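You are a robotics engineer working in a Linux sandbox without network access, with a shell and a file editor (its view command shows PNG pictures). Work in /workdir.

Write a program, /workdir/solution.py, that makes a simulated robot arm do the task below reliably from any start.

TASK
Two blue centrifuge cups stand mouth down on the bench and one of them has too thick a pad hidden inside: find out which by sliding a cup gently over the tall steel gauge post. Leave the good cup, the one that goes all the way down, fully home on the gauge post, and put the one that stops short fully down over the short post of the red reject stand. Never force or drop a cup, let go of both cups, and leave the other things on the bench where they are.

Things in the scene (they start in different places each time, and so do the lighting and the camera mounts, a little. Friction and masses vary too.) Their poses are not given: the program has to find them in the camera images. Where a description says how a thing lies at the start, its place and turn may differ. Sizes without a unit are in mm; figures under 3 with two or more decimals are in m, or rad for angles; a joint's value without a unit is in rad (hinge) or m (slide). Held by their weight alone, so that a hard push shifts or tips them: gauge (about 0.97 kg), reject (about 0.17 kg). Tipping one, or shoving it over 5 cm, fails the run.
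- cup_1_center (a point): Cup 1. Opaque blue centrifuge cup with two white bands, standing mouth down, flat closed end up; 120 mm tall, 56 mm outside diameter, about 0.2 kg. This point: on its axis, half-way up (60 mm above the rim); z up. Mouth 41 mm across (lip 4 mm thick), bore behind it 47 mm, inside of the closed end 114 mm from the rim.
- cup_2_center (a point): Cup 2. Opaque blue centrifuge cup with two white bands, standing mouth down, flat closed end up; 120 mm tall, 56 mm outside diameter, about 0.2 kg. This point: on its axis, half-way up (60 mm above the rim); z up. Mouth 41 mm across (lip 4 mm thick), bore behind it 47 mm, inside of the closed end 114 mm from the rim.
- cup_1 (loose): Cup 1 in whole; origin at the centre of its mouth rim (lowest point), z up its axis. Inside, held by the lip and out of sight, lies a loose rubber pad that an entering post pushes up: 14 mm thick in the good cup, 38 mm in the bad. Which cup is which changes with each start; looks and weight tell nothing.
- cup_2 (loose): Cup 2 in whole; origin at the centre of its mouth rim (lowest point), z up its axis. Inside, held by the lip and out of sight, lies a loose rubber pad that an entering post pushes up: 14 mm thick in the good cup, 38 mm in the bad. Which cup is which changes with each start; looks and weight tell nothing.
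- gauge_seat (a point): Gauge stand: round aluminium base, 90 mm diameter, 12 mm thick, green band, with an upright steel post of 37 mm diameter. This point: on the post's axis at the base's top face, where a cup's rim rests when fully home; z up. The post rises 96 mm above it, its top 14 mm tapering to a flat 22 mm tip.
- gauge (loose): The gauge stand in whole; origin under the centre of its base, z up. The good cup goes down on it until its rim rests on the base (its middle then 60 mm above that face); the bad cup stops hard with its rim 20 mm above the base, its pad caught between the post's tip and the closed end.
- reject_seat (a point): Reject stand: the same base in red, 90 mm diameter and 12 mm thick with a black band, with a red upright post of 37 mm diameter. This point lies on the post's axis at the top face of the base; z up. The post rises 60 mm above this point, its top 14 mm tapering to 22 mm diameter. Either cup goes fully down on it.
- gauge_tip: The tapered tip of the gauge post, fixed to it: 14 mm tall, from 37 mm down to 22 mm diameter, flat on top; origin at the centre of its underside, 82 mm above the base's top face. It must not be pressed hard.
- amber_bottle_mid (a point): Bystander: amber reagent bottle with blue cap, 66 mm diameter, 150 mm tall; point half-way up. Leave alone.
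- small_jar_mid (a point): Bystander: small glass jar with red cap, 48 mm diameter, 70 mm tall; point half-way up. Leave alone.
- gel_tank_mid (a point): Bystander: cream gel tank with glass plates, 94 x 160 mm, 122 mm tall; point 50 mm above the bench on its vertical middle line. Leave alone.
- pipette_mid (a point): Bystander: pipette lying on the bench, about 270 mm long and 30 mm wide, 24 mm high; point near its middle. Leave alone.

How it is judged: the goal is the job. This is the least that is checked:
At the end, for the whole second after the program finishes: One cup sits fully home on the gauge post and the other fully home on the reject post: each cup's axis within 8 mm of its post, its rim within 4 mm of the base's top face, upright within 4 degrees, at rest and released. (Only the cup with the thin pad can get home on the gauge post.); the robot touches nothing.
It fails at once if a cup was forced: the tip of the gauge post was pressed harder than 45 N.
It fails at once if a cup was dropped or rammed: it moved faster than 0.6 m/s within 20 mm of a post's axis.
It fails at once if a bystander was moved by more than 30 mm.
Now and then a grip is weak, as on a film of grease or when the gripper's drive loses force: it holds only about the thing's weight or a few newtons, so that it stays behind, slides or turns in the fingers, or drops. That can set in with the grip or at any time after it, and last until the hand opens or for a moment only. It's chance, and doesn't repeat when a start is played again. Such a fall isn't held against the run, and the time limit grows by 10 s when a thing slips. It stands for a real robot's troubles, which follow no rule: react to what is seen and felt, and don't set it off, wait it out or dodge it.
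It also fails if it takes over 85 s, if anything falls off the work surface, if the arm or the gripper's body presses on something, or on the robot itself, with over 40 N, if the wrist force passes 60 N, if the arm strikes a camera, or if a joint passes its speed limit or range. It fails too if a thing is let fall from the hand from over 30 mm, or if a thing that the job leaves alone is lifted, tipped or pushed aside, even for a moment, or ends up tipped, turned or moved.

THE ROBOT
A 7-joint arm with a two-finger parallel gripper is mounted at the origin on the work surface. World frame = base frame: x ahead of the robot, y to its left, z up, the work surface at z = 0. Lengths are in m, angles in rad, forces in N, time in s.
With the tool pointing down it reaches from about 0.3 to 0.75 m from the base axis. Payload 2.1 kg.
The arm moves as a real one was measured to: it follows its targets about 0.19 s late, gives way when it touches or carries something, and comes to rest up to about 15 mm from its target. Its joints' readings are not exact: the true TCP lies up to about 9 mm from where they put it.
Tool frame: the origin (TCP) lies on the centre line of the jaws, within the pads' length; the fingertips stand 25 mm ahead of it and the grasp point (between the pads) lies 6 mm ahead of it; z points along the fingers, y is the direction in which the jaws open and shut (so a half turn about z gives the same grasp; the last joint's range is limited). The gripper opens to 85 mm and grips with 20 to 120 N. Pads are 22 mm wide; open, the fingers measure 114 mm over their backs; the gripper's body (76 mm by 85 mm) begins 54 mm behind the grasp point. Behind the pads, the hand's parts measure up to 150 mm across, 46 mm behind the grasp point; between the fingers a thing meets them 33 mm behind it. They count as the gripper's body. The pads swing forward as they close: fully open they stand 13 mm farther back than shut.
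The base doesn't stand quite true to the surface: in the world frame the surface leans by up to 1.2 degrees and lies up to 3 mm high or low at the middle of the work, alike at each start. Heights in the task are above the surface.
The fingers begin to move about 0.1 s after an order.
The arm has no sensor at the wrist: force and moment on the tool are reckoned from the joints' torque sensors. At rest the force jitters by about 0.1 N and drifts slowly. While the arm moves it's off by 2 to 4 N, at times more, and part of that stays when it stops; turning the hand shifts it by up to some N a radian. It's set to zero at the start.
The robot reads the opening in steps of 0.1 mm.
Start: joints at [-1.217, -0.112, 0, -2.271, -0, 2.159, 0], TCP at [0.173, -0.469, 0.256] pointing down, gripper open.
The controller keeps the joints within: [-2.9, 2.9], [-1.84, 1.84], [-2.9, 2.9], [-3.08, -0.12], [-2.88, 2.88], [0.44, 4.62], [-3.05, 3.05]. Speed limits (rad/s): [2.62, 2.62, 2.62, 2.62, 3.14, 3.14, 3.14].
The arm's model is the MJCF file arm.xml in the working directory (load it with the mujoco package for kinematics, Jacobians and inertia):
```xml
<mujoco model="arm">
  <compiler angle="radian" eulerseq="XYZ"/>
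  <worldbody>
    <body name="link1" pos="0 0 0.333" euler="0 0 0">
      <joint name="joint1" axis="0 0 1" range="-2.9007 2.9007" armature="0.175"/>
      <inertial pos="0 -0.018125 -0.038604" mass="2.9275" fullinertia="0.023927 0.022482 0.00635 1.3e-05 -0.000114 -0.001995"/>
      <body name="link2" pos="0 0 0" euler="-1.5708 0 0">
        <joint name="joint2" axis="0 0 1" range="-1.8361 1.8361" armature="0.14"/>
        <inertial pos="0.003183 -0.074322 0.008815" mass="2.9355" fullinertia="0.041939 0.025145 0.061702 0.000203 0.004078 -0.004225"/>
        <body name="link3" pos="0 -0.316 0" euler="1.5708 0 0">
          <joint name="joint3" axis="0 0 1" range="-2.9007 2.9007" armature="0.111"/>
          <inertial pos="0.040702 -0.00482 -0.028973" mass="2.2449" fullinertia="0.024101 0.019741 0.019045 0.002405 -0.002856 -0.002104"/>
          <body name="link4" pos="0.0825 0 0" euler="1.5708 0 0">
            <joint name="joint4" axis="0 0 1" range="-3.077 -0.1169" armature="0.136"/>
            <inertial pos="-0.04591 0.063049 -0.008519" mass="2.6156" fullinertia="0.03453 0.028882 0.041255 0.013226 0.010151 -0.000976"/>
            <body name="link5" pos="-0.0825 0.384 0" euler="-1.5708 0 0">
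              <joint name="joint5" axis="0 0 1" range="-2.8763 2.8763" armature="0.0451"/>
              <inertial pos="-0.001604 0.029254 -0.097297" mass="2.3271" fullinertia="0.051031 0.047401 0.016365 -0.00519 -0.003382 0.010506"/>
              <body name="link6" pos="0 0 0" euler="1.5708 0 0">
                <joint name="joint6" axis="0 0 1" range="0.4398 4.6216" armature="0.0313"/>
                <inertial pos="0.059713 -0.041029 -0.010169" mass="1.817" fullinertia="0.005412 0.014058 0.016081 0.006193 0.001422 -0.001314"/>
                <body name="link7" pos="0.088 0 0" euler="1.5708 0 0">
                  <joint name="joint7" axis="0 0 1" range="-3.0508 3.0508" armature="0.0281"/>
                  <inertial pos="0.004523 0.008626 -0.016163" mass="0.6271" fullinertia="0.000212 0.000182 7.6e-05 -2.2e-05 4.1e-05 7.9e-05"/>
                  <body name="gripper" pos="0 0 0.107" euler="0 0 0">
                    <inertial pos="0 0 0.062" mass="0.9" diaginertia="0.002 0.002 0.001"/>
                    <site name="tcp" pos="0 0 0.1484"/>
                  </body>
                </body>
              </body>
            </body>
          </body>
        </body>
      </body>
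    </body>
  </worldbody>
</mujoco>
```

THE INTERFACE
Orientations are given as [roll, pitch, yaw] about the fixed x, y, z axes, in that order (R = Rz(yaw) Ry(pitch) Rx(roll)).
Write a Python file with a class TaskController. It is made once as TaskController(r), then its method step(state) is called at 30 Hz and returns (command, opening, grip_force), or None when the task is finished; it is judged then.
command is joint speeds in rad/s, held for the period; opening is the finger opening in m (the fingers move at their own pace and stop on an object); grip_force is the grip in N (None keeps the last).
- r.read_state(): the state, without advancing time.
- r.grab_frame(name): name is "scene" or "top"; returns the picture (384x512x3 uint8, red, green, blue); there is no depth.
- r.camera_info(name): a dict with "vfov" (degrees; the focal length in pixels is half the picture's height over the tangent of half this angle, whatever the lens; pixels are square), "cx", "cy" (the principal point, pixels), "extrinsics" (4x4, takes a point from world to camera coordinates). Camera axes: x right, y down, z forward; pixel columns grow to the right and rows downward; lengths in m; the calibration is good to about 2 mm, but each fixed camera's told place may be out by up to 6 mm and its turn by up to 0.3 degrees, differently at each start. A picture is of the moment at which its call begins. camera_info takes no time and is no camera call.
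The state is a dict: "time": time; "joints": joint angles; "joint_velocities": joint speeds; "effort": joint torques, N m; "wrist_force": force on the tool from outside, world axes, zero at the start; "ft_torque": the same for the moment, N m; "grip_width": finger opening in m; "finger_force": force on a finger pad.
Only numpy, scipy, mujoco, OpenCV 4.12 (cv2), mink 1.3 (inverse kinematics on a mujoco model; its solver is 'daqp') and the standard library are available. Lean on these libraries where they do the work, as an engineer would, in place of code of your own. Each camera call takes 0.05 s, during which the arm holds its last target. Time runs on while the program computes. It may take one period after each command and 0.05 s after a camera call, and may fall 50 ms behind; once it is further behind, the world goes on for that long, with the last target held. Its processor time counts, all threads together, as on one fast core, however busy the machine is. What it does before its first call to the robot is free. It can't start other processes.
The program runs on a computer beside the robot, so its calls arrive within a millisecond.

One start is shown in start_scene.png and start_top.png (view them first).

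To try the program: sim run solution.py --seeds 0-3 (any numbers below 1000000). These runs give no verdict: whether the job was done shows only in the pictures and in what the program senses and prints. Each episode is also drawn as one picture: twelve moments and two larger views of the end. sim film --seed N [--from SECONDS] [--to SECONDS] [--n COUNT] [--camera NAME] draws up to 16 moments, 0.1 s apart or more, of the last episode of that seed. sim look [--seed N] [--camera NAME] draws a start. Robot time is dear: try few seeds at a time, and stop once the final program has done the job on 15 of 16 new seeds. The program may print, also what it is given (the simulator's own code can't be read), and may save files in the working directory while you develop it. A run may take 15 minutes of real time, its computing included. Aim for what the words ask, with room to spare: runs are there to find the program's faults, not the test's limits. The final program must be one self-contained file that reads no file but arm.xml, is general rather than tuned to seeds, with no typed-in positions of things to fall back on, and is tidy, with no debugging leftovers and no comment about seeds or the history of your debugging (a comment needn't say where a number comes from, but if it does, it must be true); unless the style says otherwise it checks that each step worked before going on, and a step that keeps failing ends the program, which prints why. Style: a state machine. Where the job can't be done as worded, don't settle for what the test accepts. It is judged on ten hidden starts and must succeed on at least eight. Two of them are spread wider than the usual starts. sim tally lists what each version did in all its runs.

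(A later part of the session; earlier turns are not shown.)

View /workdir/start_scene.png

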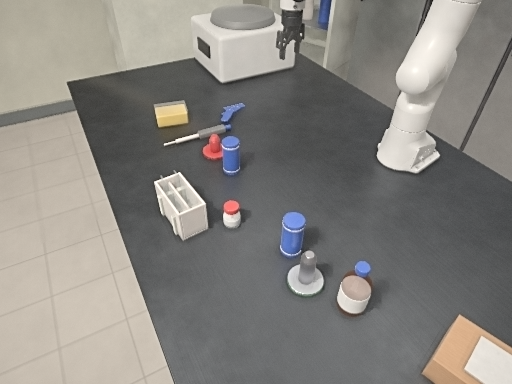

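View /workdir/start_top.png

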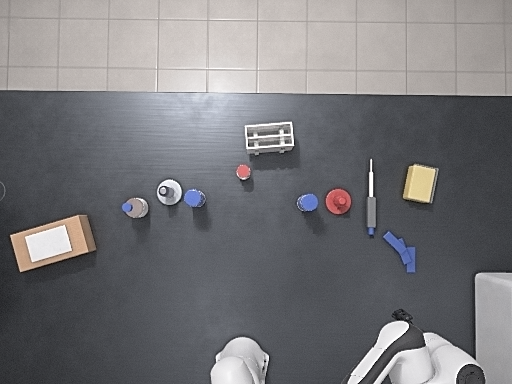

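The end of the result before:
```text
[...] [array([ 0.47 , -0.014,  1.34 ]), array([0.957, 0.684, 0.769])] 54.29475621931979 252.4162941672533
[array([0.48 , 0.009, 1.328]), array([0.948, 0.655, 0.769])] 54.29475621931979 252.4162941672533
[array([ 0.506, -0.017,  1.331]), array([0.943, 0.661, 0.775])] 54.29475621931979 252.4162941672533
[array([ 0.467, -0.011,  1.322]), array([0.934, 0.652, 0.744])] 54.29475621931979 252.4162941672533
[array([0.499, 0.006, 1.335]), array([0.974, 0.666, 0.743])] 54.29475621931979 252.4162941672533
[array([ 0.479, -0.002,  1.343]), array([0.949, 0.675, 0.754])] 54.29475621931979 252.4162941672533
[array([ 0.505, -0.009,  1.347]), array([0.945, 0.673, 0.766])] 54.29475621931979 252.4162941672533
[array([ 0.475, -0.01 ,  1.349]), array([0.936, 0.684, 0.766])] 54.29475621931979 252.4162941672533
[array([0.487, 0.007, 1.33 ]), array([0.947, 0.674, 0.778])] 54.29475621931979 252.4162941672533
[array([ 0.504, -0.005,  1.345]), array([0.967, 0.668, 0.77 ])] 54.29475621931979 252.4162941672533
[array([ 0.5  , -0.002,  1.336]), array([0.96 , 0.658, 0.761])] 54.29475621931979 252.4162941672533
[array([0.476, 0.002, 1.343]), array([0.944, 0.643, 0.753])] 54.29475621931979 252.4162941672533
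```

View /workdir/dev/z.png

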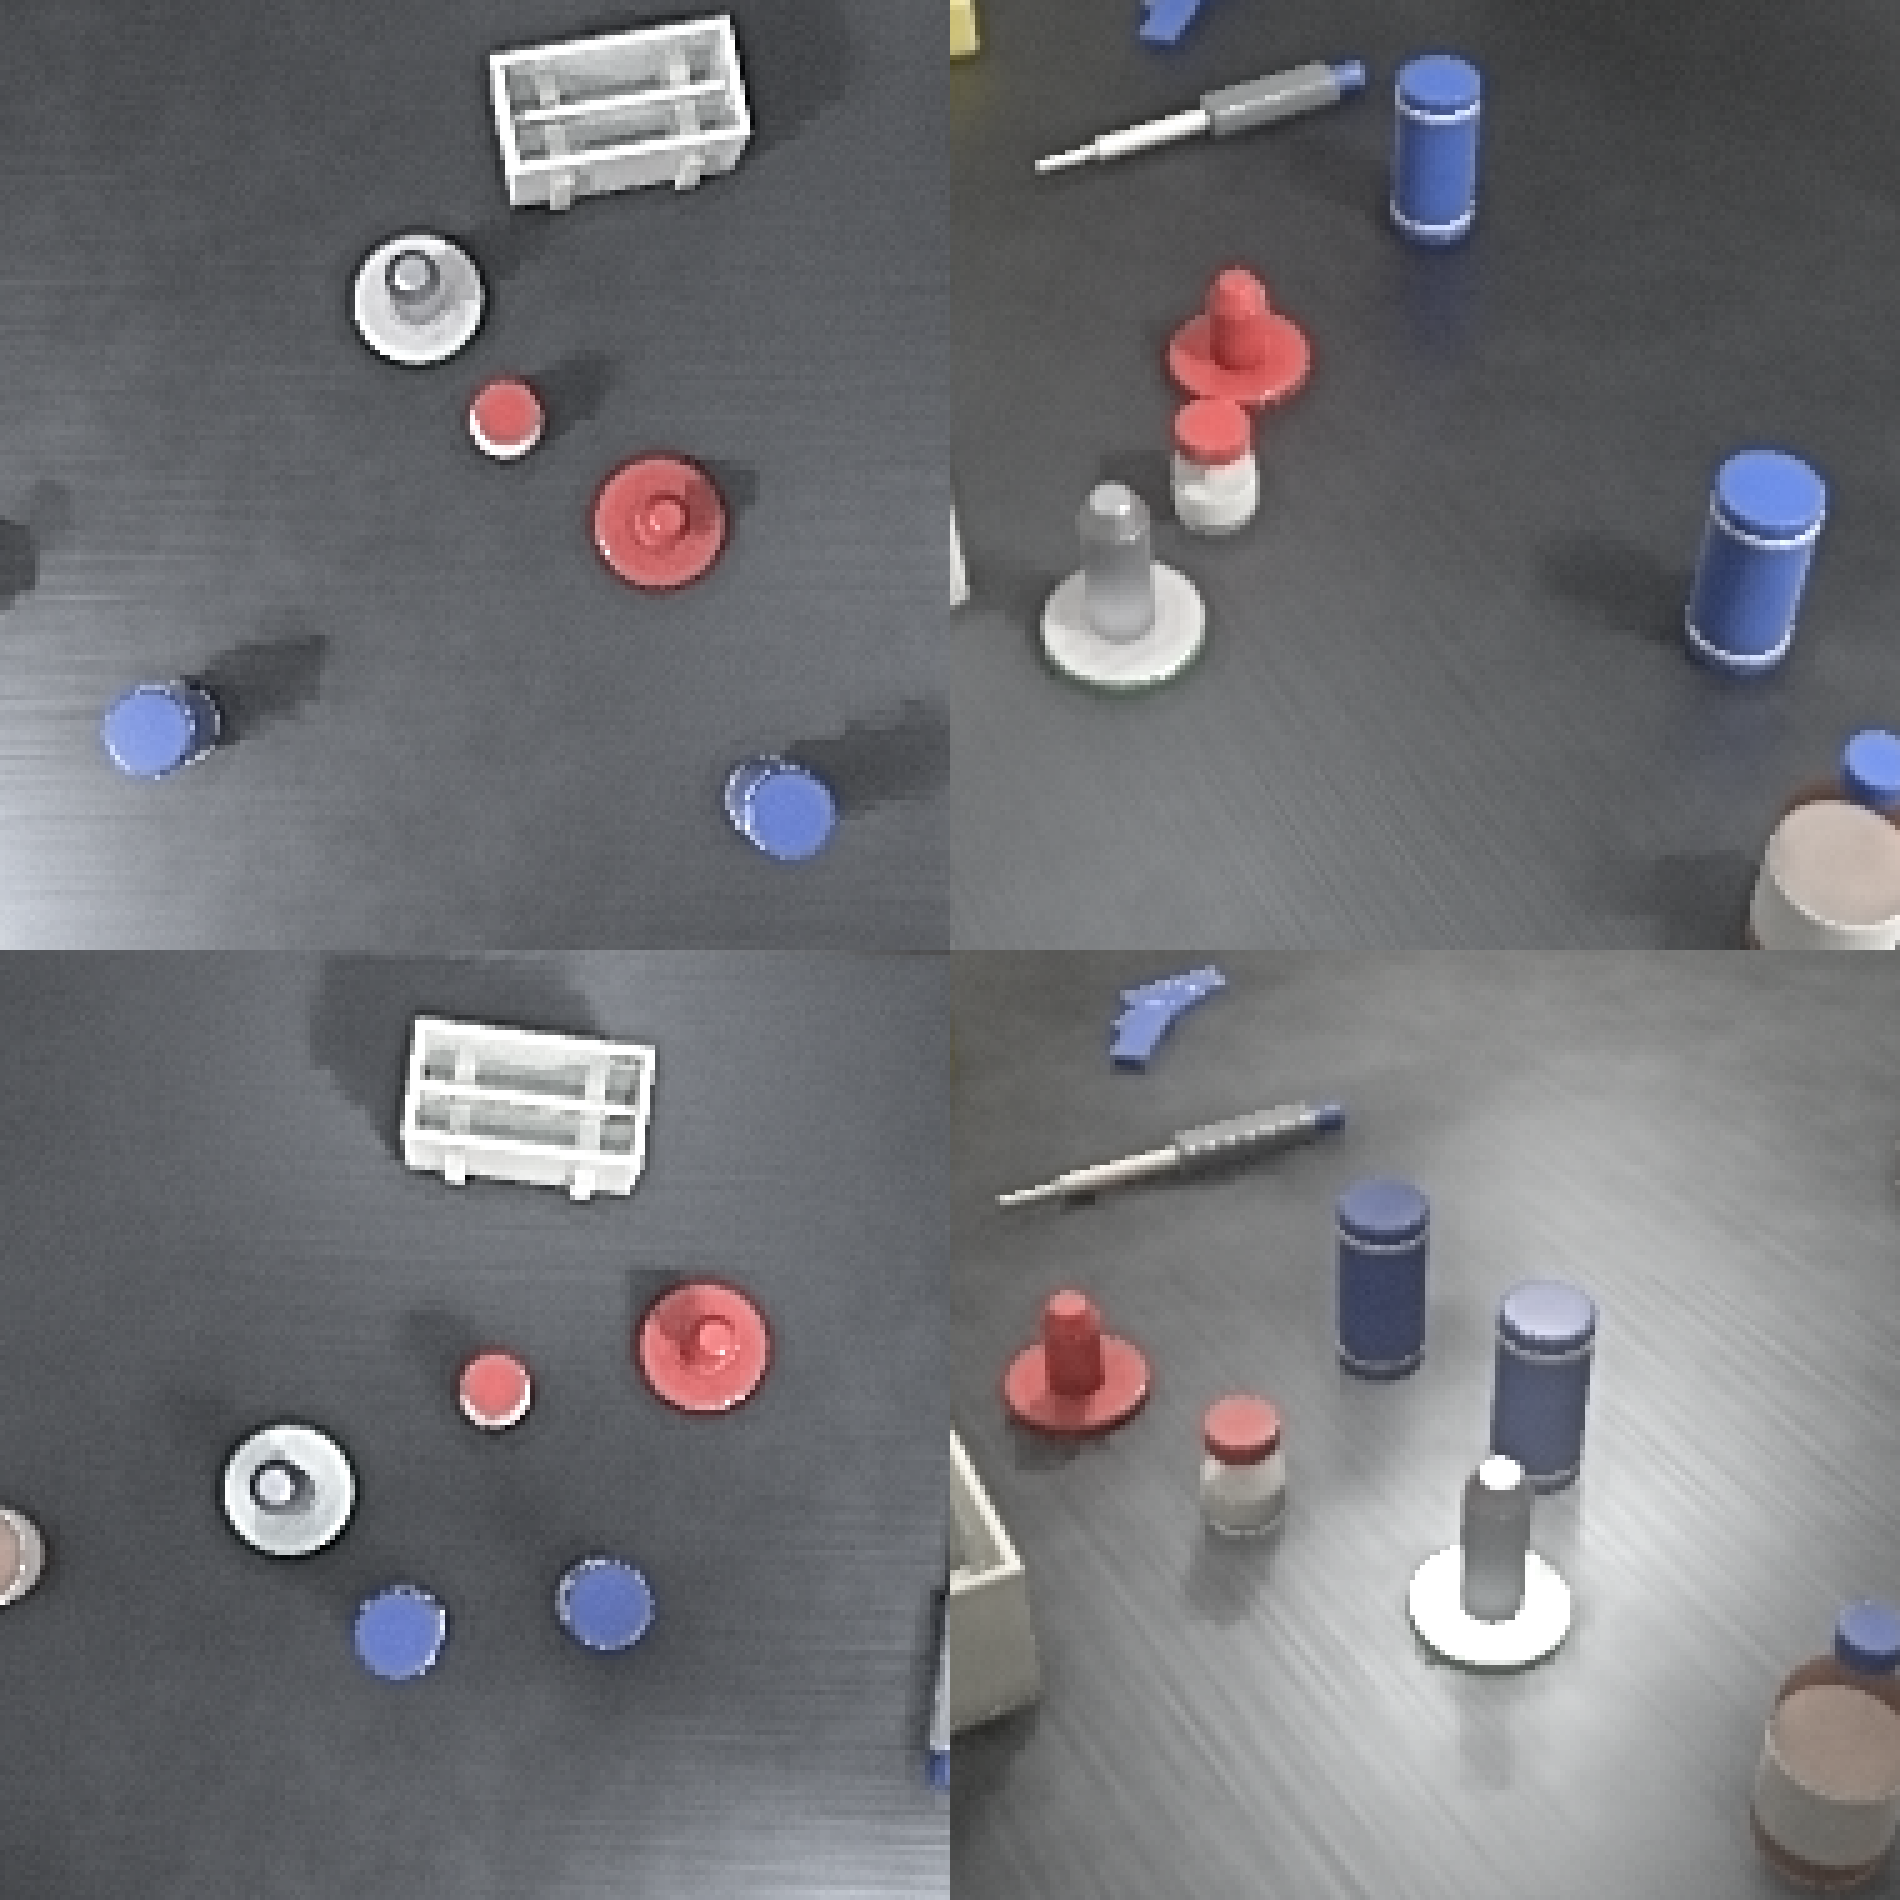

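```bash
cd /workdir; cat > dev/dist.py <<'E'
import pickle,cv2,numpy as np
from scipy.ndimage import map_coordinates
# bench front edge straightness
for i in (0,3,4,7,12,15):
    d=pickle.load(open(f'data/s{i}.pkl','rb'))
    g=d['top'].astype(float).mean(2); g=cv2.GaussianBlur(g,(0,0),1)
    gy=-np.gradient(g,axis=0); xs=np.arange(2,510); ys=[]
    for x in xs:
        k=80+np.argmax(gy[80:108,x]); a,b,c=gy[k-1:k+2,x]; ys.append(k+.5*(a-c)/(a-2*b+c))
    ys=np.array(ys); m=np.ones(len(xs),bool)
    for _ in range(5):
        p=np.polyfit((xs[m]-256)/256,ys[m],2); r=ys-np.polyval(p,(xs-256)/256); m=abs(r)<max(.3,2*r[m].std())
    g=cv2.GaussianBlur(d['scene'].astype(float).mean(2),(0,0),1); gx=-np.gradient(g,axis=1)
    yy=np.arange(110,380); xx=[]
    for y in yy:
        c0=int(70+(y-90)*.34); k=c0-22+np.argmax(gx[y,c0-22:c0+25]); a,b,c=gx[y,k-1:k+2]; xx.append(k+.5*(a-c)/(a-2*b+c))
    xx=np.array(xx); m2=np.ones(len(yy),bool)
    for _ in range(8):
        p2=np.polyfit((yy[m2]-245)/135,xx[m2],2); r2=xx-np.polyval(p2,(yy-245)/135); m2=abs(r2)<max(.3,1.5*r2[m2].std())
    print(p.round(2),r[m].std().round(2),p2.round(2),r2[m2].std().round(2))
E
python dev/dist.py
```

```text
[ 1.00e-02 -7.30e-01  9.61e+01] 0.09 [ -0.13  49.3  122.96] 0.08
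[-0.14  5.32 92.13] 0.11 [  0.21  54.8  125.88] 0.06
[  0.11   3.06 101.79] 0.09 [ -0.21  56.93 116.  ] 0.11
[ 0.24  5.52 97.25] 0.11 [-5.0000e-02  5.0770e+01  1.2194e+02] 0.04
[-0.12  3.01 97.64] 0.1 [  0.76  45.54 125.47] 0.14
[-1.000e-02  3.380e+00  9.552e+01] 0.1 [  0.63  47.54 119.35] 0.14
```

```bash
cd /workdir; cat > dev/z2.py <<'E'
import pickle,cv2,numpy as np
o=[]
for i,(x,y),(u,v) in ((0,(342,222),(182,245)),(6,(212,190),(267,175)),(8,(298,197),(230,236)),(10,(276,258),(178,167))):
    d=pickle.load(open(f'data/s{i}.pkl','rb'))
    row=[]
    for cam,(a,b) in (('scene',(x,y)),('top',(u,v))):
        im=d[cam][b-30:b+30,a-20:a+20].astype(float)
        R,G,B=im.transpose(2,0,1)
        ch=np.clip(128+1.3*(B-(R+G)/2),0,255); 
        for t in (im[...,::-1],np.dstack([ch]*3),np.dstack([R]*3)):
            row.append(cv2.resize(t.astype(np.uint8),None,fx=7,fy=7,interpolation=cv2.INTER_NEAREST))
    o.append(np.hstack(row))
cv2.imwrite('dev/z.png',np.vstack(o))
E
python dev/z2.py
```

View /workdir/dev/z.png

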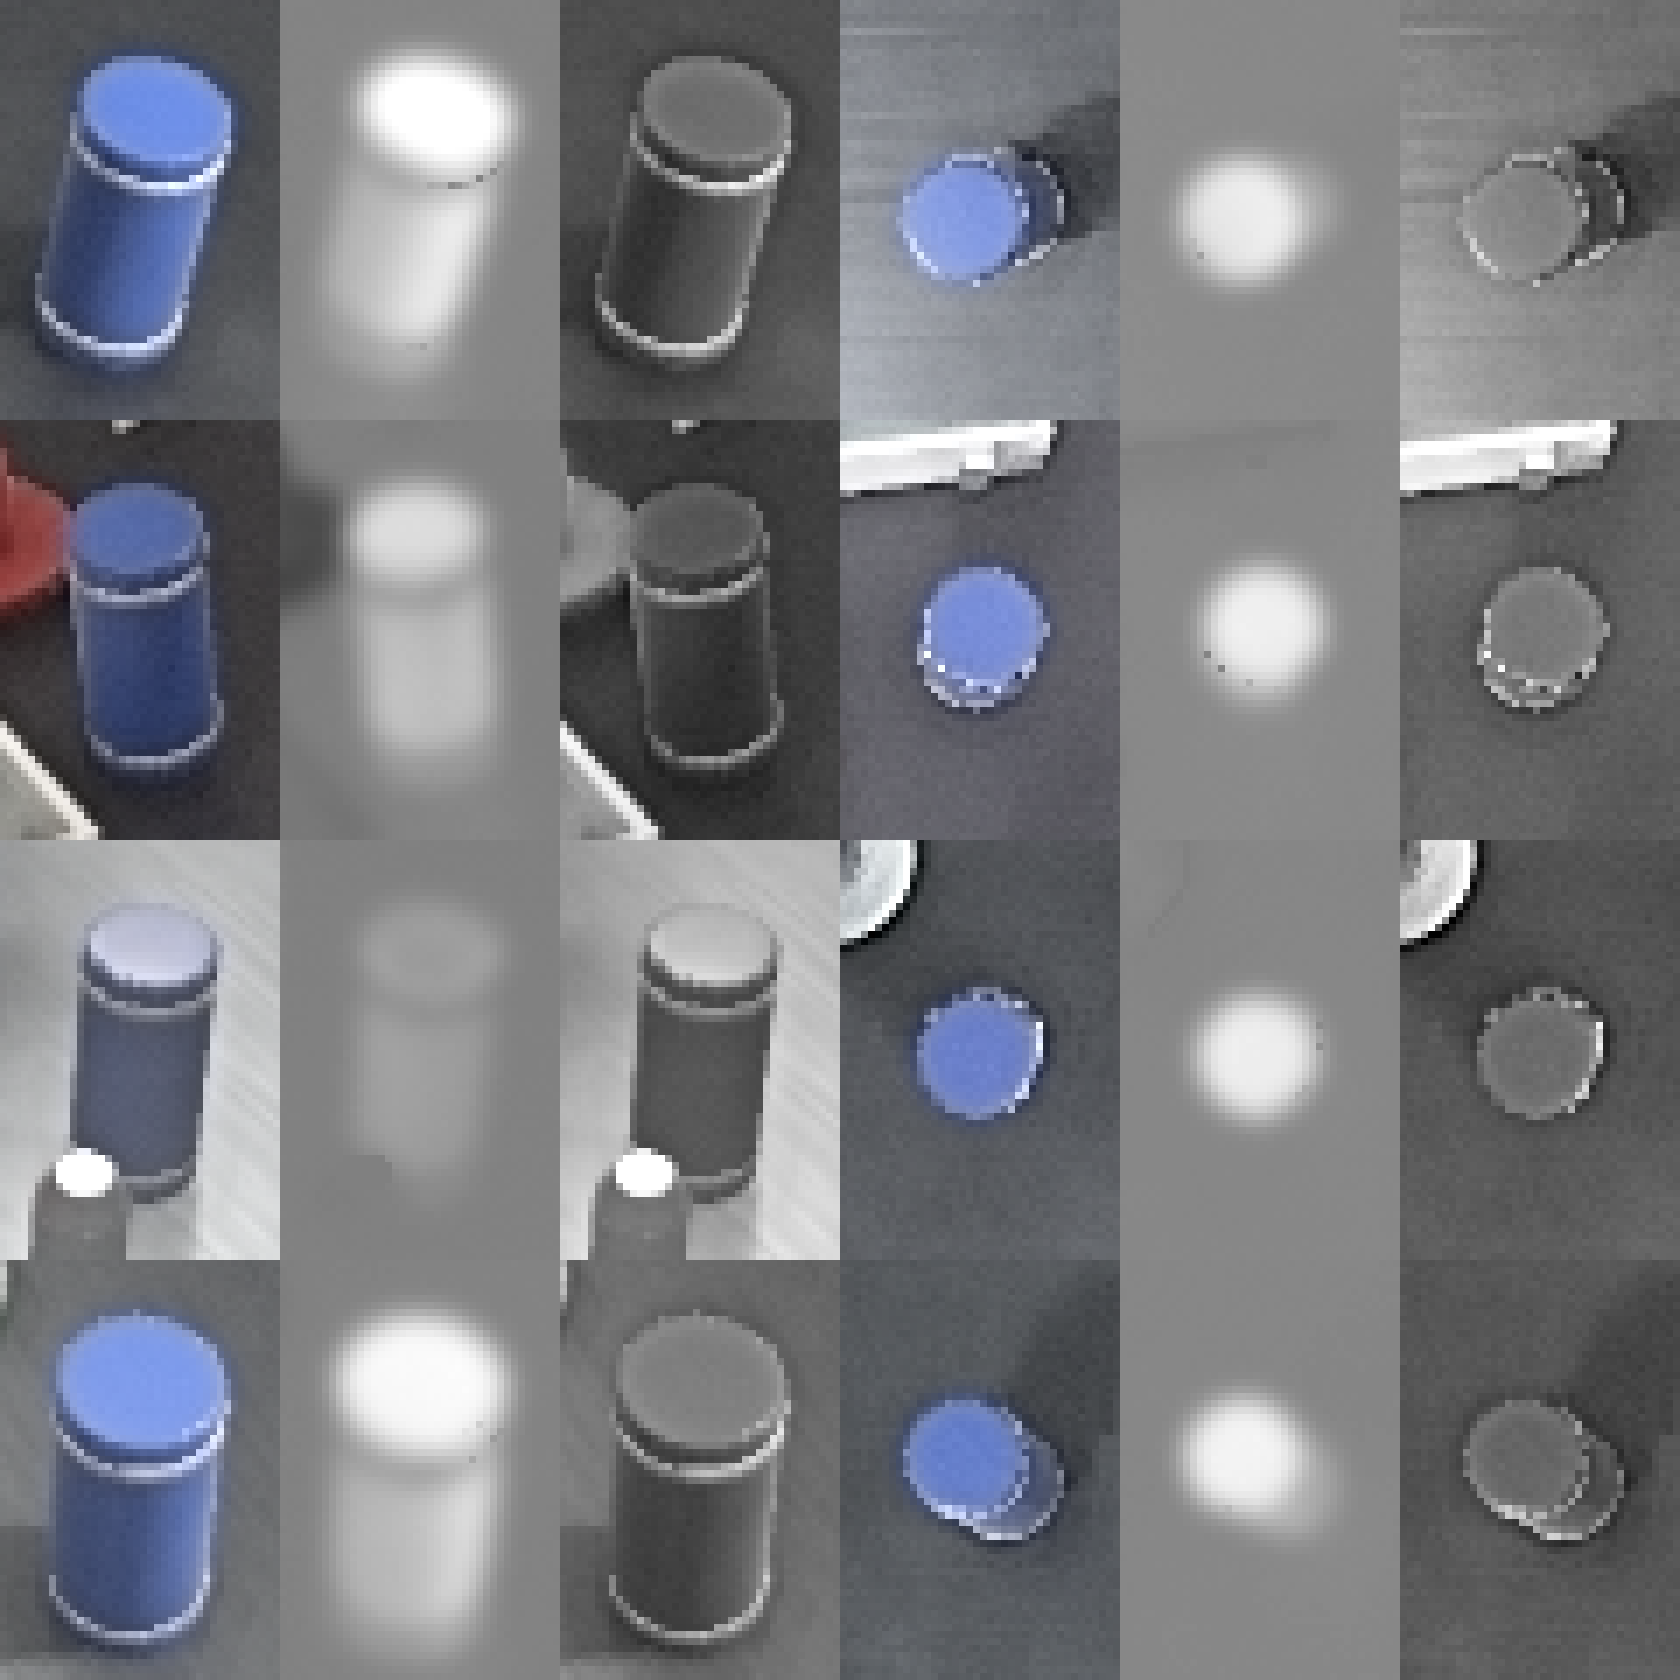

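```bash
cd /workdir; cat > dev/v1.py <<'E'
import pickle,cv2,numpy as np
from scipy.optimize import least_squares
from scipy.spatial.transform import Rotation as Ro
class Cam:
    def __init__(s,i):
        s.f=192/np.tan(np.radians(i['vfov'])/2); s.c=np.array([i['cx'],i['cy']]); E=np.array(i['extrinsics']); s.R=E[:3,:3]; s.p=-s.R.T@E[:3,3]
    def proj(s,P):
        q=(P-s.p)@s.R.T; return s.f*q[...,:2]/q[...,2:]+s.c
    def at(s,uv,z):
        d=s.R.T@np.r_[(uv-s.c)/s.f,1]; return s.p+d*(z-s.p[2])/d[2]
def samp(im,uv):
    uv=uv.astype(np.float32); sh=uv.shape[:-1]; uv=uv.reshape(-1,sh[-1],2)
    return cv2.remap(im,uv,None,cv2.INTER_CUBIC,borderMode=cv2.BORDER_REPLICATE).reshape(sh)
def arc(cam,c,r,a0=-180,a1=180,n=40):
    b=np.arctan2(*(cam.p-c)[1::-1]); a=b+np.radians(np.linspace(a0,a1,n))
    f=lambda a:cam.proj(c+r*np.c_[np.cos(a),np.sin(a),0*a])
    p=f(a); t=f(a+.01)-p; t/=np.linalg.norm(t,axis=1)[:,None]; nn=np.c_[t[:,1],-t[:,0]]
    nn*=np.sign(((p-cam.proj(c))*nn).sum(1))[:,None]
    return p,nn
def search(fn,w):
    best=np.zeros(2)
    for ww,st in((w,.5),(.5,.1)):
        g=np.arange(-ww,ww+1e-6,st); S=np.stack(np.meshgrid(g,g),-1).reshape(-1,1,2)+best
        sc=fn(S); best=S[sc.argmax(),0]
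    return best,sc.max()
def edge(im,p,n,d=.8,sg=1):
    def fn(S):
        e=samp(im,p+S-d*n)-samp(im,p+S+d*n)
        return np.sqrt(abs(e)).mean(1) if sg==0 else (np.sign(e)*np.sqrt(abs(e))).mean(1)
    return fn
def ridge(im,p,n,d=1.5):
    def fn(S):
        e=samp(im,p+S)-np.maximum(samp(im,p+S-d*n),samp(im,p+S+d*n)); return np.sqrt(np.maximum(e,0)).mean(1)
    return fn
if __name__=='__main__':
  for i in range(16):
    d=pickle.load(open(f'data/s{i}.pkl','rb')); T=Cam(d['top_info']); C=Cam(d['scene_info'])
    t=d['top'].astype(np.float32); s=d['scene'].astype(np.float32)
    tb=t[...,2]-(t[...,0]+t[...,1])/2; sl=s@np.float32([.3,.59,.11]); 
    n,lab,st,ce=cv2.connectedComponentsWithStats((tb>55).astype(np.uint8))
    for k in range(1,n):
        if 200<st[k,4]<450 and max(st[k,2:4])<28:
            P=T.at(ce[k],.12); sh,sc=search(edge(tb,*arc(T,P,.028)),3); P=T.at(T.proj(P)+sh,.12)
            out=[]
            for z in (.104,.012):
                Q=np.r_[P[:2],z]; sh,sc=search(ridge(sl,*arc(C,Q,.0287,-80,80)),6); out.append((C.proj(Q)+sh,sc))
            Q=np.r_[P[:2],.12]; sh,sc=search(edge(s[...,2].copy(),*arc(C,Q,.028)),6); top=C.proj(Q)+sh
            Pt=C.at(top,.12)
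            zs=[least_squares(lambda z:C.proj(np.r_[Pt[:2],z])-o,[.05]).x[0] for o,_ in out]
            print(i,P.round(3),((Pt-P)*1e3).round(1),np.round(np.array(zs)*1e3,1),[round(float(o[1]),1) for o in out],round(float(sc),1))
E
python dev/v1.py
```

```text
0 [ 0.371 -0.202  0.12 ] [-12.5  -4.3   0. ] [107.9  16.9] [9.4, 9.2] 8.7
1 [ 0.602 -0.204  0.12 ] [ 9.2 -3.6 -0. ] [110.4  20.1] [9.0, 6.6] 7.5
1 [0.442 0.08  0.12 ] [12.9 -5.3 -0. ] [108.3  18.3] [8.8, 8.8] 9.6
4 [0.642 0.262 0.12 ] [-2.7 -2.   0. ] [107.5  17.3] [6.5, 7.1] 8.2
5 [ 0.591 -0.172  0.12 ] [ 9.6 12.3  0. ] [124.3  35.3] [10.1, 8.4] 6.7
5 [0.492 0.086 0.12 ] [0.2 0.3 0. ] [108.1  17.7] [9.4, 9.5] 9.1
7 [ 0.569 -0.109  0.12 ] [-5.   6.5  0. ] [108.4  17. ] [9.6, 9.1] 8.8
7 [0.548 0.07  0.12 ] [-6.   5.4  0. ] [108.6  18. ] [9.4, 9.8] 8.9
11 [ 0.494 -0.219  0.12 ] [ 2.6 -2.1 -0. ] [107.2  16.4] [8.9, 8.2] 8.2
12 [ 0.457 -0.037  0.12 ] [ 4.2 -1.7  0. ] [107.9  17. ] [7.4, 8.1] 8.4
14 [0.505 0.216 0.12 ] [8.1 4.3 0. ] [109.1  18.8] [8.4, 8.7] 7.8
15 [ 0.46  -0.285  0.12 ] [ 0.6  7.5 -0. ] [108.3  17.3] [9.2, 8.5] 10.3
```

```bash
cd /workdir; cat > dev/v2.py <<'E'
from v1 import *
prof=[];profs=[]
for i in range(16):
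    d=pickle.load(open(f'data/s{i}.pkl','rb')); T=Cam(d['top_info']); C=Cam(d['scene_info'])
    t=d['top'].astype(np.float32); s=d['scene'].astype(np.float32)
    tb=t[...,2]-(t[...,0]+t[...,1])/2; sl=s@np.float32([.3,.59,.11]); tl=t@np.float32([.3,.59,.11])
    n,lab,st,ce=cv2.connectedComponentsWithStats((tb>45).astype(np.uint8))
    print(i,[(int(st[k,4]),int(st[k,2]),int(st[k,3]),int(tb[lab==k].max())) for k in range(1,n) if st[k,4]>40])
    for k in range(1,n):
        if 190<st[k,4]<450 and max(st[k,2:4])<28:
            P=T.at(ce[k],.12); sh,sc=search(edge(tb,*arc(T,P,.028)),3); P=T.at(T.proj(P)+sh,.12)
            for it in range(2):
                f1=ridge(sl,*arc(C,np.r_[P[:2],.107],.0287,-80,80)); f2=ridge(sl,*arc(C,np.r_[P[:2],.017],.0287,-80,80))
                sh,sc=search(lambda S:f1(S)+f2(S),7); Q=np.r_[P[:2],.06]; P=C.at(C.proj(Q)+sh,.06)
            zs=np.arange(-.01,.13,.001)
            prof.append([samp(sl,arc(C,np.r_[P[:2],z],.0283,-30,30)[0][None]).mean() for z in zs])
            rs=np.arange(.018,.038,.001)
            profs.append([[samp(sl,arc(C,np.r_[P[:2],.12],r,a,b)[0][None]).mean() for r in rs] for a,b in ((150,210),(70,110),(-110,-70),(-30,30))])
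p=np.median(prof,0); print([(int(round(z*1e3)),int(v)) for z,v in zip(zs,p)])
print(rs); print(np.median(profs,0).round())
E
python dev/v2.py
```

```text
0 [(63, 9, 9, 83), (527, 32, 41, 80), (234, 18, 17, 85), (254, 19, 18, 90)]
1 [(253, 19, 18, 89), (66, 9, 8, 94), (235, 17, 17, 96), (455, 32, 39, 71)]
2 [(229, 17, 17, 90), (54, 9, 8, 75), (215, 17, 17, 89), (490, 30, 40, 79)]
3 [(58, 9, 8, 84), (199, 16, 17, 80), (465, 30, 40, 71), (223, 17, 16, 79)]
4 [(267, 20, 19, 91), (186, 16, 15, 71), (62, 9, 8, 93), (529, 31, 41, 94)]
5 [(264, 19, 18, 99), (235, 17, 17, 95), (534, 33, 41, 89), (44, 8, 7, 65)]
6 [(229, 17, 18, 87), (201, 16, 16, 73), (68, 10, 9, 95), (548, 32, 42, 92)]
7 [(239, 18, 18, 98), (241, 18, 17, 97), (71, 10, 9, 97), (564, 33, 43, 84)]
8 [(56, 9, 8, 82), (198, 16, 16, 77), (218, 17, 17, 85), (515, 31, 40, 85)]
9 [(213, 16, 17, 87), (48, 8, 8, 72), (213, 17, 17, 84), (458, 32, 39, 68)]
10 [(231, 18, 17, 90), (57, 9, 9, 86), (215, 17, 16, 87), (408, 29, 39, 69)]
11 [(221, 17, 17, 90), (243, 18, 17, 98), (68, 10, 9, 97), (590, 33, 41, 99)]
12 [(52, 8, 9, 84), (233, 18, 17, 90), (229, 17, 17, 95), (534, 32, 40, 85)]
13 [(214, 17, 16, 83), (217, 16, 17, 80), (481, 31, 40, 72)]
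14 [(221, 17, 17, 93), (250, 20, 17, 93), (66, 9, 9, 87), (562, 32, 41, 95)]
15 [(222, 16, 17, 90), (62, 9, 9, 85), (233, 17, 17, 92), (551, 32, 42, 92)]
[(-10, 74), (-9, 73), (-8, 72), (-7, 71), (-6, 70), (-5, 70), (-4, 69), (-3, 68), (-2, 67), (-1, 66), (0, 66), (1, 66), (2, 68), (3, 70), (4, 73), (5, 73), (6, 74), (7, 75), (8, 78), (9, 83), (10, 90), (11, 103), (12, 120), (13, 137), (14, 151), (15, 164), (16, 173), (17, 169), (18, 158), (19, 139), (20, 117), (21, 92), (22, 74), (23, 71), (24, 73), (25, 76), (26, 80), (27, 81), (28, 82), (29, 83), (30, 83), (31, 84), (32, 85), (33, 85), (34, 85), (35, 85), (36, 86), (37, 86), (38, 86), (39, 86), (40, 86), (41, 86), (42, 86), (43, 86), (44, 86), (45, 86), (46, 86), (47, 86), (48, 86), (49, 86), (50, 86), (51, 86), (52, 86), (53, 85), (54, 85), (55, 85), (56, 84), (57, 84), (58, 84), (59, 85), (60, 85), (61, 85), (62, 84), (63, 84), (64, 84), (65, 84), (66, 85), (67, 85), (68, 85), (69, 85), (70, 85), (71, 85), (72, 85), (73, 85), (74, 84), (75, 84), (76, 85), (77, 85), (78, 84), (79, 84), (80, 85), (81, 85), (82, 85), (83, 85), (84, 85), (85, 85), (86, 85), (87, 85), (88, 85), (89, 85), (90, 85), (91, 85), (92, 85), (93, 84), (94, 83), (95, 82), (96, 81), (97, 79), (98, 79), (99, 80), (100, 82), (101, 90), (102, 98), (103, 115), (104, 136), (105, 155), (106, 178), (107, 187), (108, 182), (109, 165), (110, 136), (111, 105), (112, 80), (113, 71), (114, 73), (115, 77), (116, 83), (117, 92), (118, 104), (119, 119), (120, 131), (121, 141), (122, 147), (123, 151), (124, 150), (125, 146), (126, 144), (127, 143), (128, 142), (129, 142)]
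[0.018 0.019 0.02  0.021 0.022 0.023 0.024 0.025 0.026 0.027 0.028 0.029
 0.03  0.031 0.032 0.033 0.034 0.035 0.036 0.037]
[[142. 142. 143. 143. 142. 141. 138. 131. 121. 108.  94.  83.  79.  80.
   79.  79.  81.  82.  83.  83.]
 [143. 143. 144. 145. 145. 147. 150. 148. 143. 134. 111.  95.  84.  78.
   74.  75.  76.  78.  79.  80.]
 [140. 141. 142. 144. 145. 147. 147. 139. 126. 114. 102.  86.  82.  83.
   83.  82.  83.  83.  84.  85.]
 [142. 142. 143. 144. 145. 148. 150. 150. 149. 144. 135. 125. 113. 100.
   89.  81.  77.  76.  82.  93.]]
```

```bash
cd /workdir; cat > dev/vis.py <<'E'
import cv2
import numpy as np
from scipy.optimize import least_squares
from scipy.spatial.transform import Rotation

cv2.setNumThreads(1)
UP = np.array([0.0, 0.0, 1.0])
CUP_H, CUP_R = 0.120, 0.028
BAND_R, BAND_LOW, BAND_HIGH = 0.0287, 0.0175, 0.108
BASE_R, BASE_H, POST_R, TIP_R, TAPER = 0.045, 0.012, 0.0185, 0.011, 0.014
POST_H = {"gauge": 0.096, "reject": 0.060}

def unit(v):
    return v / np.linalg.norm(v, axis=-1, keepdims=True)

class Camera:
    def __init__(self, focal, centre, rot, pos):
        self.focal, self.centre, self.rot, self.pos = focal, centre, rot, pos
    @classmethod
    def told(cls, info):
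        ext = np.asarray(info["extrinsics"], float)
        focal = 192 / np.tan(np.radians(info["vfov"]) / 2)
        return cls(focal, np.array([info["cx"], info["cy"]]), ext[:3, :3], -ext[:3, :3].T @ ext[:3, 3])
    def moved(self, d):
        return Camera(self.focal, self.centre, self.rot @ Rotation.from_rotvec(d[3:]).as_matrix(), self.pos + d[:3])
    def project(self, pts):
        q = (pts - self.pos) @ self.rot.T
        return self.focal * q[..., :2] / q[..., 2:] + self.centre
    def ray(self, uv):
        uv = np.asarray(uv, float)
        return unit(np.concatenate([(uv - self.centre) / self.focal, np.ones_like(uv[..., :1])], -1) @ self.rot)
    def at_height(self, uv, z):
        d = self.ray(uv)
        return self.pos + d * (z - self.pos[2]) / d[..., 2:]
    def frame(self, p, axis):
        side = unit(np.cross(axis, self.pos - p))
        return np.cross(side, axis), side
    def arc(self, p, r, span=(-180, 180), axis=UP, n=32):
        near, side = self.frame(p, axis)
        a = np.radians(np.linspace(*span, n))[:, None]
        px = self.project(p + r * (np.cos(a) * near + np.sin(a) * side))
        t = unit(self.project(p + r * (np.cos(a + 0.01) * near + np.sin(a + 0.01) * side)) - px)
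        nrm = np.c_[t[:, 1], -t[:, 0]]
        return px, nrm * np.sign(((px - self.project(p)) * nrm).sum(1))[:, None]
    def flanks(self, p, r, lo, hi, axis=UP, n=10):
        side = self.frame(p, axis)[1]
        mid = p + np.linspace(lo, hi, n)[:, None] * axis
        px = self.project(np.r_[mid + r * side, mid - r * side])
        return px, unit(px - self.project(np.r_[mid, mid]))

class Picture:
    def __init__(self, rgb):
        r, g, b = cv2.split(rgb.astype(np.float32))
        self.light = 0.3 * r + 0.59 * g + 0.11 * b
        self.blue = b - (r + g) / 2
        self.red = r - (g + b) / 2

def sample(img, px):
    return cv2.remap(img, px.astype(np.float32), None, cv2.INTER_CUBIC, borderMode=cv2.BORDER_REPLICATE)

def edge(img, outline, signed=True, reach=0.8):
    px, nrm = outline
    def score(shift):
        e = sample(img, px + shift - reach * nrm) - sample(img, px + shift + reach * nrm)
        return (np.sqrt(abs(e)) * (np.sign(e) if signed else 1)).mean(1)
    return score

def ridge(img, outline, reach=1.5):
    px, nrm = outline
    def score(shift):
        beside = np.maximum(sample(img, px + shift - reach * nrm), sample(img, px + shift + reach * nrm))
        return np.sqrt(np.maximum(sample(img, px + shift) - beside, 0)).mean(1)
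    return score

def best_shift(scores, window):
    best = np.zeros(2)
    for half, step in ((window, 1.0), (0.75, 0.25), (0.2, 0.1)):
        g = np.arange(-half, half + 1e-6, step)
        shifts = np.stack(np.meshgrid(g, g), -1).reshape(-1, 1, 2) + best
        total = sum(s(shifts) for s in scores) / len(scores)
        best = shifts[total.argmax(), 0]
    return best, float(total.max())

def blobs(mask, lo, hi):
    n, labels, stats, centres = cv2.connectedComponentsWithStats(mask.astype(np.uint8))
    return [(centres[k], labels == k) for k in range(1, n) if lo <= stats[k, cv2.CC_STAT_AREA] <= hi]

def cues(kind, view, cam, pic, p):
    if kind == "cup":
        if view == "top":
            return [edge(pic.blue, cam.arc(p + CUP_H * UP, CUP_R), reach=1.2)]
        return [ridge(pic.light, cam.arc(p + h * UP, BAND_R, (-80, 80))) for h in (BAND_LOW, BAND_HIGH)]
    face = p + BASE_H * UP
    if view == "top":
        return [edge(pic.light, cam.arc(face, BASE_R, n=48))] + ([edge(pic.red, cam.arc(face, BASE_R, n=48),reach=1.2)] if kind == "reject" else [])
    h = POST_H[kind]
    out = [edge(pic.light, cam.arc(face, BASE_R, (-140, 140), n=48), signed=kind == "gauge"),
           edge(pic.light, cam.flanks(face, POST_R, 0.005, h - TAPER), signed=False),
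           edge(pic.light, cam.arc(face + h * UP, TIP_R, n=16))]
    if kind == "reject":
        out.append(edge(pic.red, cam.arc(face, BASE_R, (-140, 140), n=48),reach=1.2))
    return out

def ring_response(img, radius):
    k = int(radius + 3)
    y, x = np.mgrid[-k:k + 1, -k:k + 1].astype(np.float32)
    d = np.hypot(x, y) + 1e-6
    w = np.exp(-0.5 * ((d - radius) / 0.7) ** 2); w /= w.sum()
    gx, gy = (cv2.Sobel(img, cv2.CV_32F, *o) / 8 for o in ((1, 0), (0, 1)))
    soft = np.hypot(gx, gy) + 8
    return -(cv2.filter2D(gx / soft, -1, w * x / d) + cv2.filter2D(gy / soft, -1, w * y / d))

def peaks(img, n, gap=8):
    img = img.copy(); out = []
    for _ in range(n):
        _, v, _, at = cv2.minMaxLoc(img)
        out.append((np.array(at, float), v)); cv2.circle(img, at, gap, -1, -1)
    return out
E
cat > dev/v3.py <<'E'
from vis import *
import pickle,glob
allo=[]
for i in range(16):
    d=pickle.load(open(f'data/s{i}.pkl','rb')); T=Camera.told(d['top_info']); C=Camera.told(d['scene_info'])
    t=Picture(d['top']); s=Picture(d['scene'])
    rb=T.focal*BASE_R/(T.pos[2]-BASE_H); rc=T.focal*CUP_R/(T.pos[2]-CUP_H)
    G=peaks(ring_response(t.light,rb)-np.maximum(0,ring_response(t.red,rb)),3); R=peaks(ring_response(t.red,rb),2); B=peaks(ring_response(t.blue,rc),3)
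    print(i,[[round(v,2) for _,v in X] for X in (G,R,B)])
    obs=[]
    for kind,uv,h in (('gauge',G[0][0],BASE_H),('reject',R[0][0],BASE_H),('cup',B[0][0],CUP_H),('cup',B[1][0],CUP_H)):
        p=T.at_height(uv,h)-h*UP
        sh,sc=best_shift(cues(kind,'top',T,t,p),2); ut=T.project(p+h*UP)+sh; p=T.at_height(ut,h)-h*UP
        sh,sc2=best_shift(cues(kind,'scene',C,s,p),10); p2=C.at_height(C.project(p+.04*UP)+sh,.04)-.04*UP
        sh,sc2=best_shift(cues(kind,'scene',C,s,p2),1); us=C.project(p2+.04*UP)+sh
        print('   ',kind,p.round(3),round(sc,1),round(sc2,1),(us-C.project(p+.04*UP)).round(1))
        obs.append((kind,p,h,ut,us))
    allo.append((T,C,obs))
pickle.dump(allo,open('dev/allo.pkl','wb'))
def res(x,pl,T,C,obs):
    T2,C2=T.moved(x[:6]),C.moved(x[6:12]); r=[x[:12]/.003]
    for k,(kind,p,h,ut,us) in enumerate(obs):
        xy=x[12+2*k:14+2*k]; P=np.r_[xy,pl[0]+pl[1:]@(xy-[.55,0])]; n=np.r_[-pl[1:],1]
        r+= [(T2.project(P+h*n)-ut)/.25,(C2.project(P+.04*n)-us)/.25]
    return np.concatenate(r)
x0=np.concatenate([np.zeros(3)]+[np.r_[np.zeros(12),np.concatenate([o[1][:2] for o in a[2]])] for a in allo])
f=lambda x:np.concatenate([res(x[3+20*i:23+20*i],x[:3],*a) for i,a in enumerate(allo)])
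s=least_squares(f,x0,loss='soft_l1',x_scale=.003); print(s.x[:3], np.sqrt(np.diag(np.linalg.inv(s.jac.T@s.jac))[:3]))
np.set_printoptions(linewidth=200,suppress=True)
print((f(s.x).reshape(16,-1)[:,12:]*.25).round(1)); print((s.x[3:].reshape(16,-1)[:,:12]*1e3).round(1))
E
python dev/v3.py
```

```text
0 [[0.68, 0.39, 0.33], [0.7, 0.32], [0.63, 0.62, 0.43]]
    gauge [0.722 0.038 0.   ] 14.3 8.4 [ 3.  -1.8]
    reject [ 0.563 -0.13   0.   ] 8.0 6.0 [ 2.8 -1.9]
    cup [ 0.371 -0.201 -0.   ] 6.0 9.3 [ 1.8 -1.7]
    cup [ 0.426  0.205 -0.   ] 5.7 9.1 [ 2.9 -1.4]
1 [[0.65, 0.36, 0.28], [0.72, 0.32], [0.66, 0.61, 0.4]]
    gauge [ 0.676 -0.084  0.   ] 13.2 5.8 [-4.  -0.1]
    reject [0.602 0.177 0.   ] 8.4 7.1 [-4.9  0.2]
    cup [0.443 0.079 0.   ] 6.4 8.6 [-4.3  0.2]
    cup [ 0.601 -0.203  0.   ] 5.9 7.7 [-4.2 -0.4]
2 [[0.67, 0.4, 0.37], [0.68, 0.33], [0.64, 0.62, 0.41]]
    gauge [0.522 0.172 0.   ] 13.8 8.7 [3.5 2.3]
    reject [ 0.606 -0.216  0.   ] 8.0 6.4 [3.2 1.7]
    cup [ 0.493 -0.037 -0.   ] 6.2 9.7 [3.2 2.1]
    cup [ 0.645  0.196 -0.   ] 5.8 9.0 [3.8 2.4]
3 [[0.77, 0.36, 0.33], [0.71, 0.29], [0.6, 0.59, 0.41]]
    gauge [ 0.529 -0.092  0.   ] 13.8 6.9 [0.6 2. ]
    reject [0.593 0.111 0.   ] 8.2 6.9 [0.9 2.4]
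    cup [0.432 0.026 0.   ] 5.8 9.5 [0.3 2.3]
    cup [ 0.393 -0.176  0.   ] 5.6 9.2 [0.4 1.3]
4 [[0.61, 0.32, 0.28], [0.69, 0.3], [0.62, 0.6, 0.48]]
    gauge [0.709 0.064 0.   ] 14.2 8.6 [ 0.1 -1.4]
    reject [ 0.63  -0.104  0.   ] 7.7 6.1 [-0.4 -1.9]
    cup [ 0.644  0.262 -0.   ] 6.3 6.7 [ 0.7 -1.2]
    cup [ 0.512  0.052 -0.   ] 5.7 7.2 [-0.1 -1.5]
5 [[0.77, 0.39, 0.38], [0.72, 0.3], [0.66, 0.65, 0.45]]
    gauge [ 0.541 -0.075  0.   ] 14.2 8.4 [-1.9 -1.1]
    reject [0.632 0.14  0.   ] 8.8 6.7 [-1.7 -0.2]
    cup [ 0.491  0.088 -0.   ] 6.4 9.2 [-1.4 -0.3]
    cup [ 0.59  -0.172 -0.   ] 6.4 9.1 [-2.1 -1.1]
6 [[0.64, 0.3, 0.27], [0.66, 0.29], [0.62, 0.59, 0.45]]
    gauge [0.624 0.237 0.   ] 14.2 9.7 [-1.4  3. ]
    reject [ 0.68  -0.224  0.   ] 7.1 5.7 [-1.8  0.8]
    cup [ 0.658 -0.076  0.   ] 6.0 7.4 [-2.1  1.3]
    cup [ 0.502 -0.108  0.   ] 5.6 8.1 [-1.7  1.2]
7 [[0.7, 0.3, 0.27], [0.72, 0.29], [0.65, 0.65, 0.44]]
    gauge [ 0.638 -0.214  0.   ] 14.2 6.1 [ 3.5 -0.7]
    reject [0.66  0.258 0.   ] 8.4 6.5 [3.5 1.4]
    cup [ 0.571 -0.108 -0.   ] 6.5 9.2 [2.8 0.2]
    cup [ 0.546  0.068 -0.   ] 6.3 9.2 [2.6 1. ]
8 [[0.76, 0.34, 0.33], [0.71, 0.31], [0.64, 0.62, 0.46]]
    gauge [0.54  0.119 0.   ] 14.7 9.8 [-0.7  2.6]
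    reject [ 0.649 -0.173  0.   ] 8.7 6.9 [-1.1  0.9]
    cup [0.445 0.036 0.   ] 6.1 3.8 [-0.7  2.1]
    cup [ 0.467 -0.1    0.   ] 5.8 5.2 [-0.9  1.5]
9 [[0.65, 0.38, 0.35], [0.69, 0.32], [0.64, 0.63, 0.4]]
    gauge [ 0.71  -0.092  0.   ] 13.5 6.9 [3.4 0.4]
    reject [0.566 0.244 0.   ] 7.8 6.7 [3.9 0.5]
    cup [0.457 0.022 0.   ] 6.0 9.4 [2.9 0.6]
    cup [0.624 0.116 0.   ] 6.0 9.1 [3.4 0. ]
10 [[0.75, 0.41, 0.38], [0.68, 0.27], [0.64, 0.63, 0.38]]
    gauge [0.667 0.064 0.   ] 13.1 6.5 [0.8 2.2]
    reject [ 0.698 -0.139  0.   ] 7.4 6.0 [0.5 0.6]
    cup [ 0.431  0.101 -0.   ] 6.0 8.9 [1. 2.]
    cup [ 0.657  0.228 -0.   ] 6.0 7.8 [0.6 2.4]
11 [[0.74, 0.26, 0.26], [0.64, 0.33], [0.66, 0.65, 0.48]]
    gauge [0.492 0.287 0.   ] 12.9 10.9 [-2.   2.2]
    reject [ 0.622 -0.226  0.   ] 7.1 6.1 [-1.9  0.2]
    cup [ 0.494 -0.22   0.   ] 6.4 8.4 [-1.5  0.3]
    cup [0.501 0.074 0.   ] 6.3 6.0 [-2.5  1.1]
12 [[0.62, 0.39, 0.34], [0.66, 0.3], [0.66, 0.65, 0.45]]
    gauge [ 0.594 -0.125  0.   ] 14.2 9.7 [-0.7 -0.1]
    reject [0.526 0.333 0.   ] 7.3 6.5 [-1.2  1.2]
    cup [ 0.458 -0.038 -0.   ] 6.4 7.6 [-0.7  0.3]
    cup [ 0.503  0.116 -0.   ] 6.2 7.9 [-1.4  0.9]
13 [[0.74, 0.36, 0.33], [0.68, 0.29], [0.63, 0.6, 0.4]]
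    gauge [ 0.555 -0.167  0.   ] 13.2 7.6 [ 3.1 -1.5]
    reject [0.694 0.137 0.   ] 7.3 6.5 [ 3.2 -2.5]
    cup [ 0.567  0.028 -0.   ] 6.0 9.3 [ 2.5 -1.7]
    cup [ 0.556  0.164 -0.   ] 5.6 9.0 [ 2.5 -1.3]
14 [[0.73, 0.3, 0.29], [0.72, 0.31], [0.65, 0.64, 0.46]]
    gauge [ 0.561 -0.262  0.   ] 13.1 7.3 [-0.5  1.5]
    reject [0.599 0.149 0.   ] 8.4 6.7 [-1.2  1.8]
    cup [ 0.59  -0.042 -0.   ] 6.3 8.5 [-1.2  1.3]
    cup [ 0.505  0.214 -0.   ] 6.1 8.3 [-1.2  2.1]
15 [[0.6, 0.35, 0.3], [0.65, 0.29], [0.65, 0.64, 0.46]]
    gauge [0.609 0.153 0.   ] 13.2 9.3 [0.1 1.2]
    reject [ 0.563 -0.256  0.   ] 6.3 8.2 [0.8 0.5]
    cup [0.608 0.051 0.   ] 6.3 8.4 [0.5 0.8]
    cup [ 0.459 -0.285  0.   ] 6.1 8.7 [0.7 1. ]
[-0.00199892  0.00631324 -0.00619328] [0.00202327 0.0019359  0.00159111]
[[ 0.  -0.1  0.  -0.  -0.   0.1 -0.1  0.   0.  -0.1  0.1 -0.  -0.   0.1 -0.1  0. ]
 [-0.1  0.1 -0.1 -0.1  0.1 -0.1  0.1  0.  -0.   0.1 -0.1  0.   0.  -0.1  0.1  0. ]
 [ 0.2 -0.1  0.1  0.1  0.  -0.   0.  -0.  -0.1  0.1 -0.1 -0.1 -0.1  0.1 -0.1 -0. ]
 [-0.1 -0.   0.  -0.1 -0.   0.1 -0.   0.  -0.  -0.1  0.1 -0.1  0.1  0.1 -0.   0.3]
 [-0.  -0.1  0.  -0.1  0.1 -0.1  0.1  0.1 -0.1  0.2 -0.1  0.  -0.   0.  -0.  -0. ]
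 [ 0.2 -0.1  0.1  0.2 -0.  -0.  -0.  -0.  -0.2  0.1 -0.2 -0.1  0.  -0.1  0.1 -0. ]
 [-0.1  0.  -0.  -0.1  0.   0.   0.   0.1  0.  -0.1  0.  -0.   0.   0.   0.   0. ]
 [ 0.1  0.2 -0.1  0.3 -0.   0.  -0.  -0.  -0.  -0.   0.  -0.  -0.  -0.2  0.1 -0.2]
 [-0.1 -0.1  0.  -0.1  0.1 -0.   0.1  0.1 -0.1  0.  -0.1 -0.  -0.  -0.  -0.  -0. ]
 [-0.1 -0.1  0.1 -0.1  0.   0.   0.   0.  -0.1  0.  -0.  -0.1  0.1  0.1 -0.1  0.2]
 [-0.2 -0.1  0.  -0.3  0.2  0.   0.   0.2 -0.1  0.  -0.  -0.   0.   0.1 -0.   0.1]
 [-0.1  0.  -0.  -0.   0.  -0.1  0.1  0.  -0.1  0.1 -0.2  0.   0.1 -0.1  0.1  0. ]
 [ 0.1 -0.   0.   0.1  0.   0.   0.   0.  -0.   0.1 -0.1  0.  -0.1 -0.2  0.1 -0.2]
 [-0.1  0.  -0.1 -0.1  0.2  0.   0.   0.2  0.1  0.   0.   0.1 -0.1 -0.  -0.  -0.1]
 [-0.1  0.  -0.1 -0.2  0.1 -0.   0.1  0.1  0.1 -0.   0.1  0.1 -0.1  0.  -0.1 -0. ]
 [ 0.1 -0.2  0.1 -0.   0.1 -0.   0.   0.1 -0.   0.1 -0.1  0.1 -0.1  0.  -0.1 -0.2]]
[[-1.9  0.   0.6 -0.3 -2.7 -1.2  1.9 -0.1 -2.6 -1.   2.9 -0. ]
 [ 1.9 -1.5  0.2  2.1  2.9 -0.1 -1.9  1.5 -0.3 -0.8 -0.6  2.2]
 [-1.8  1.5 -0.7 -1.  -1.7 -0.7  1.8 -1.5  1.5  3.8  0.6 -1.1]
 [ 0.3  1.2  0.3 -1.8  0.3 -0.1 -0.4 -1.2  0.8  0.6 -0.2 -0.2]
 [-0.7  0.2  1.2  0.2  0.  -2.6  0.7 -0.2 -3.9 -2.3  1.7  1.6]
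 [ 0.8  0.1  1.8  0.4  1.5 -0.9 -0.8 -0.2 -2.8 -2.4  0.3  1.4]
 [ 1.5  0.8  1.4 -1.4  2.  -0.4 -1.5 -0.8 -0.7 -0.8 -0.8  0.9]
 [-0.8  1.3  0.4 -1.5 -2.2  1.6  0.8 -1.3 -0.1 -1.1  0.  -4.4]
 [ 1.1  1.1  1.1 -1.1  1.9  0.8 -1.1 -1.1 -0.2 -0.6 -1.4 -0.6]
 [-2.4  0.4 -0.7 -0.3 -2.5 -1.1  2.4 -0.4  0.3  2.1  1.4 -0.4]
 [ 0.   1.5  1.  -1.9  0.5  0.2 -0.  -1.5 -0.6 -0.3 -0.2 -0.8]
 [ 1.3 -0.2  0.5 -0.2  2.2  1.  -1.3  0.2 -0.3 -0.8 -0.8 -0.1]
 [ 0.5 -0.2  0.1  0.8  0.6  1.  -0.5  0.2 -0.  -0.7 -0.5 -0.6]
 [-1.9 -0.7 -0.7  1.1 -4.3  1.1  1.9  0.7 -0.3 -0.2  0.6 -2.3]
 [ 0.6 -0.5 -0.6  0.3  0.7  0.4 -0.6  0.5  1.2  2.4 -1.   0.2]
 [-0.5 -0.1 -0.9  0.5  0.   1.3  0.5  0.1  1.   1.4 -0.7 -1.6]]
```

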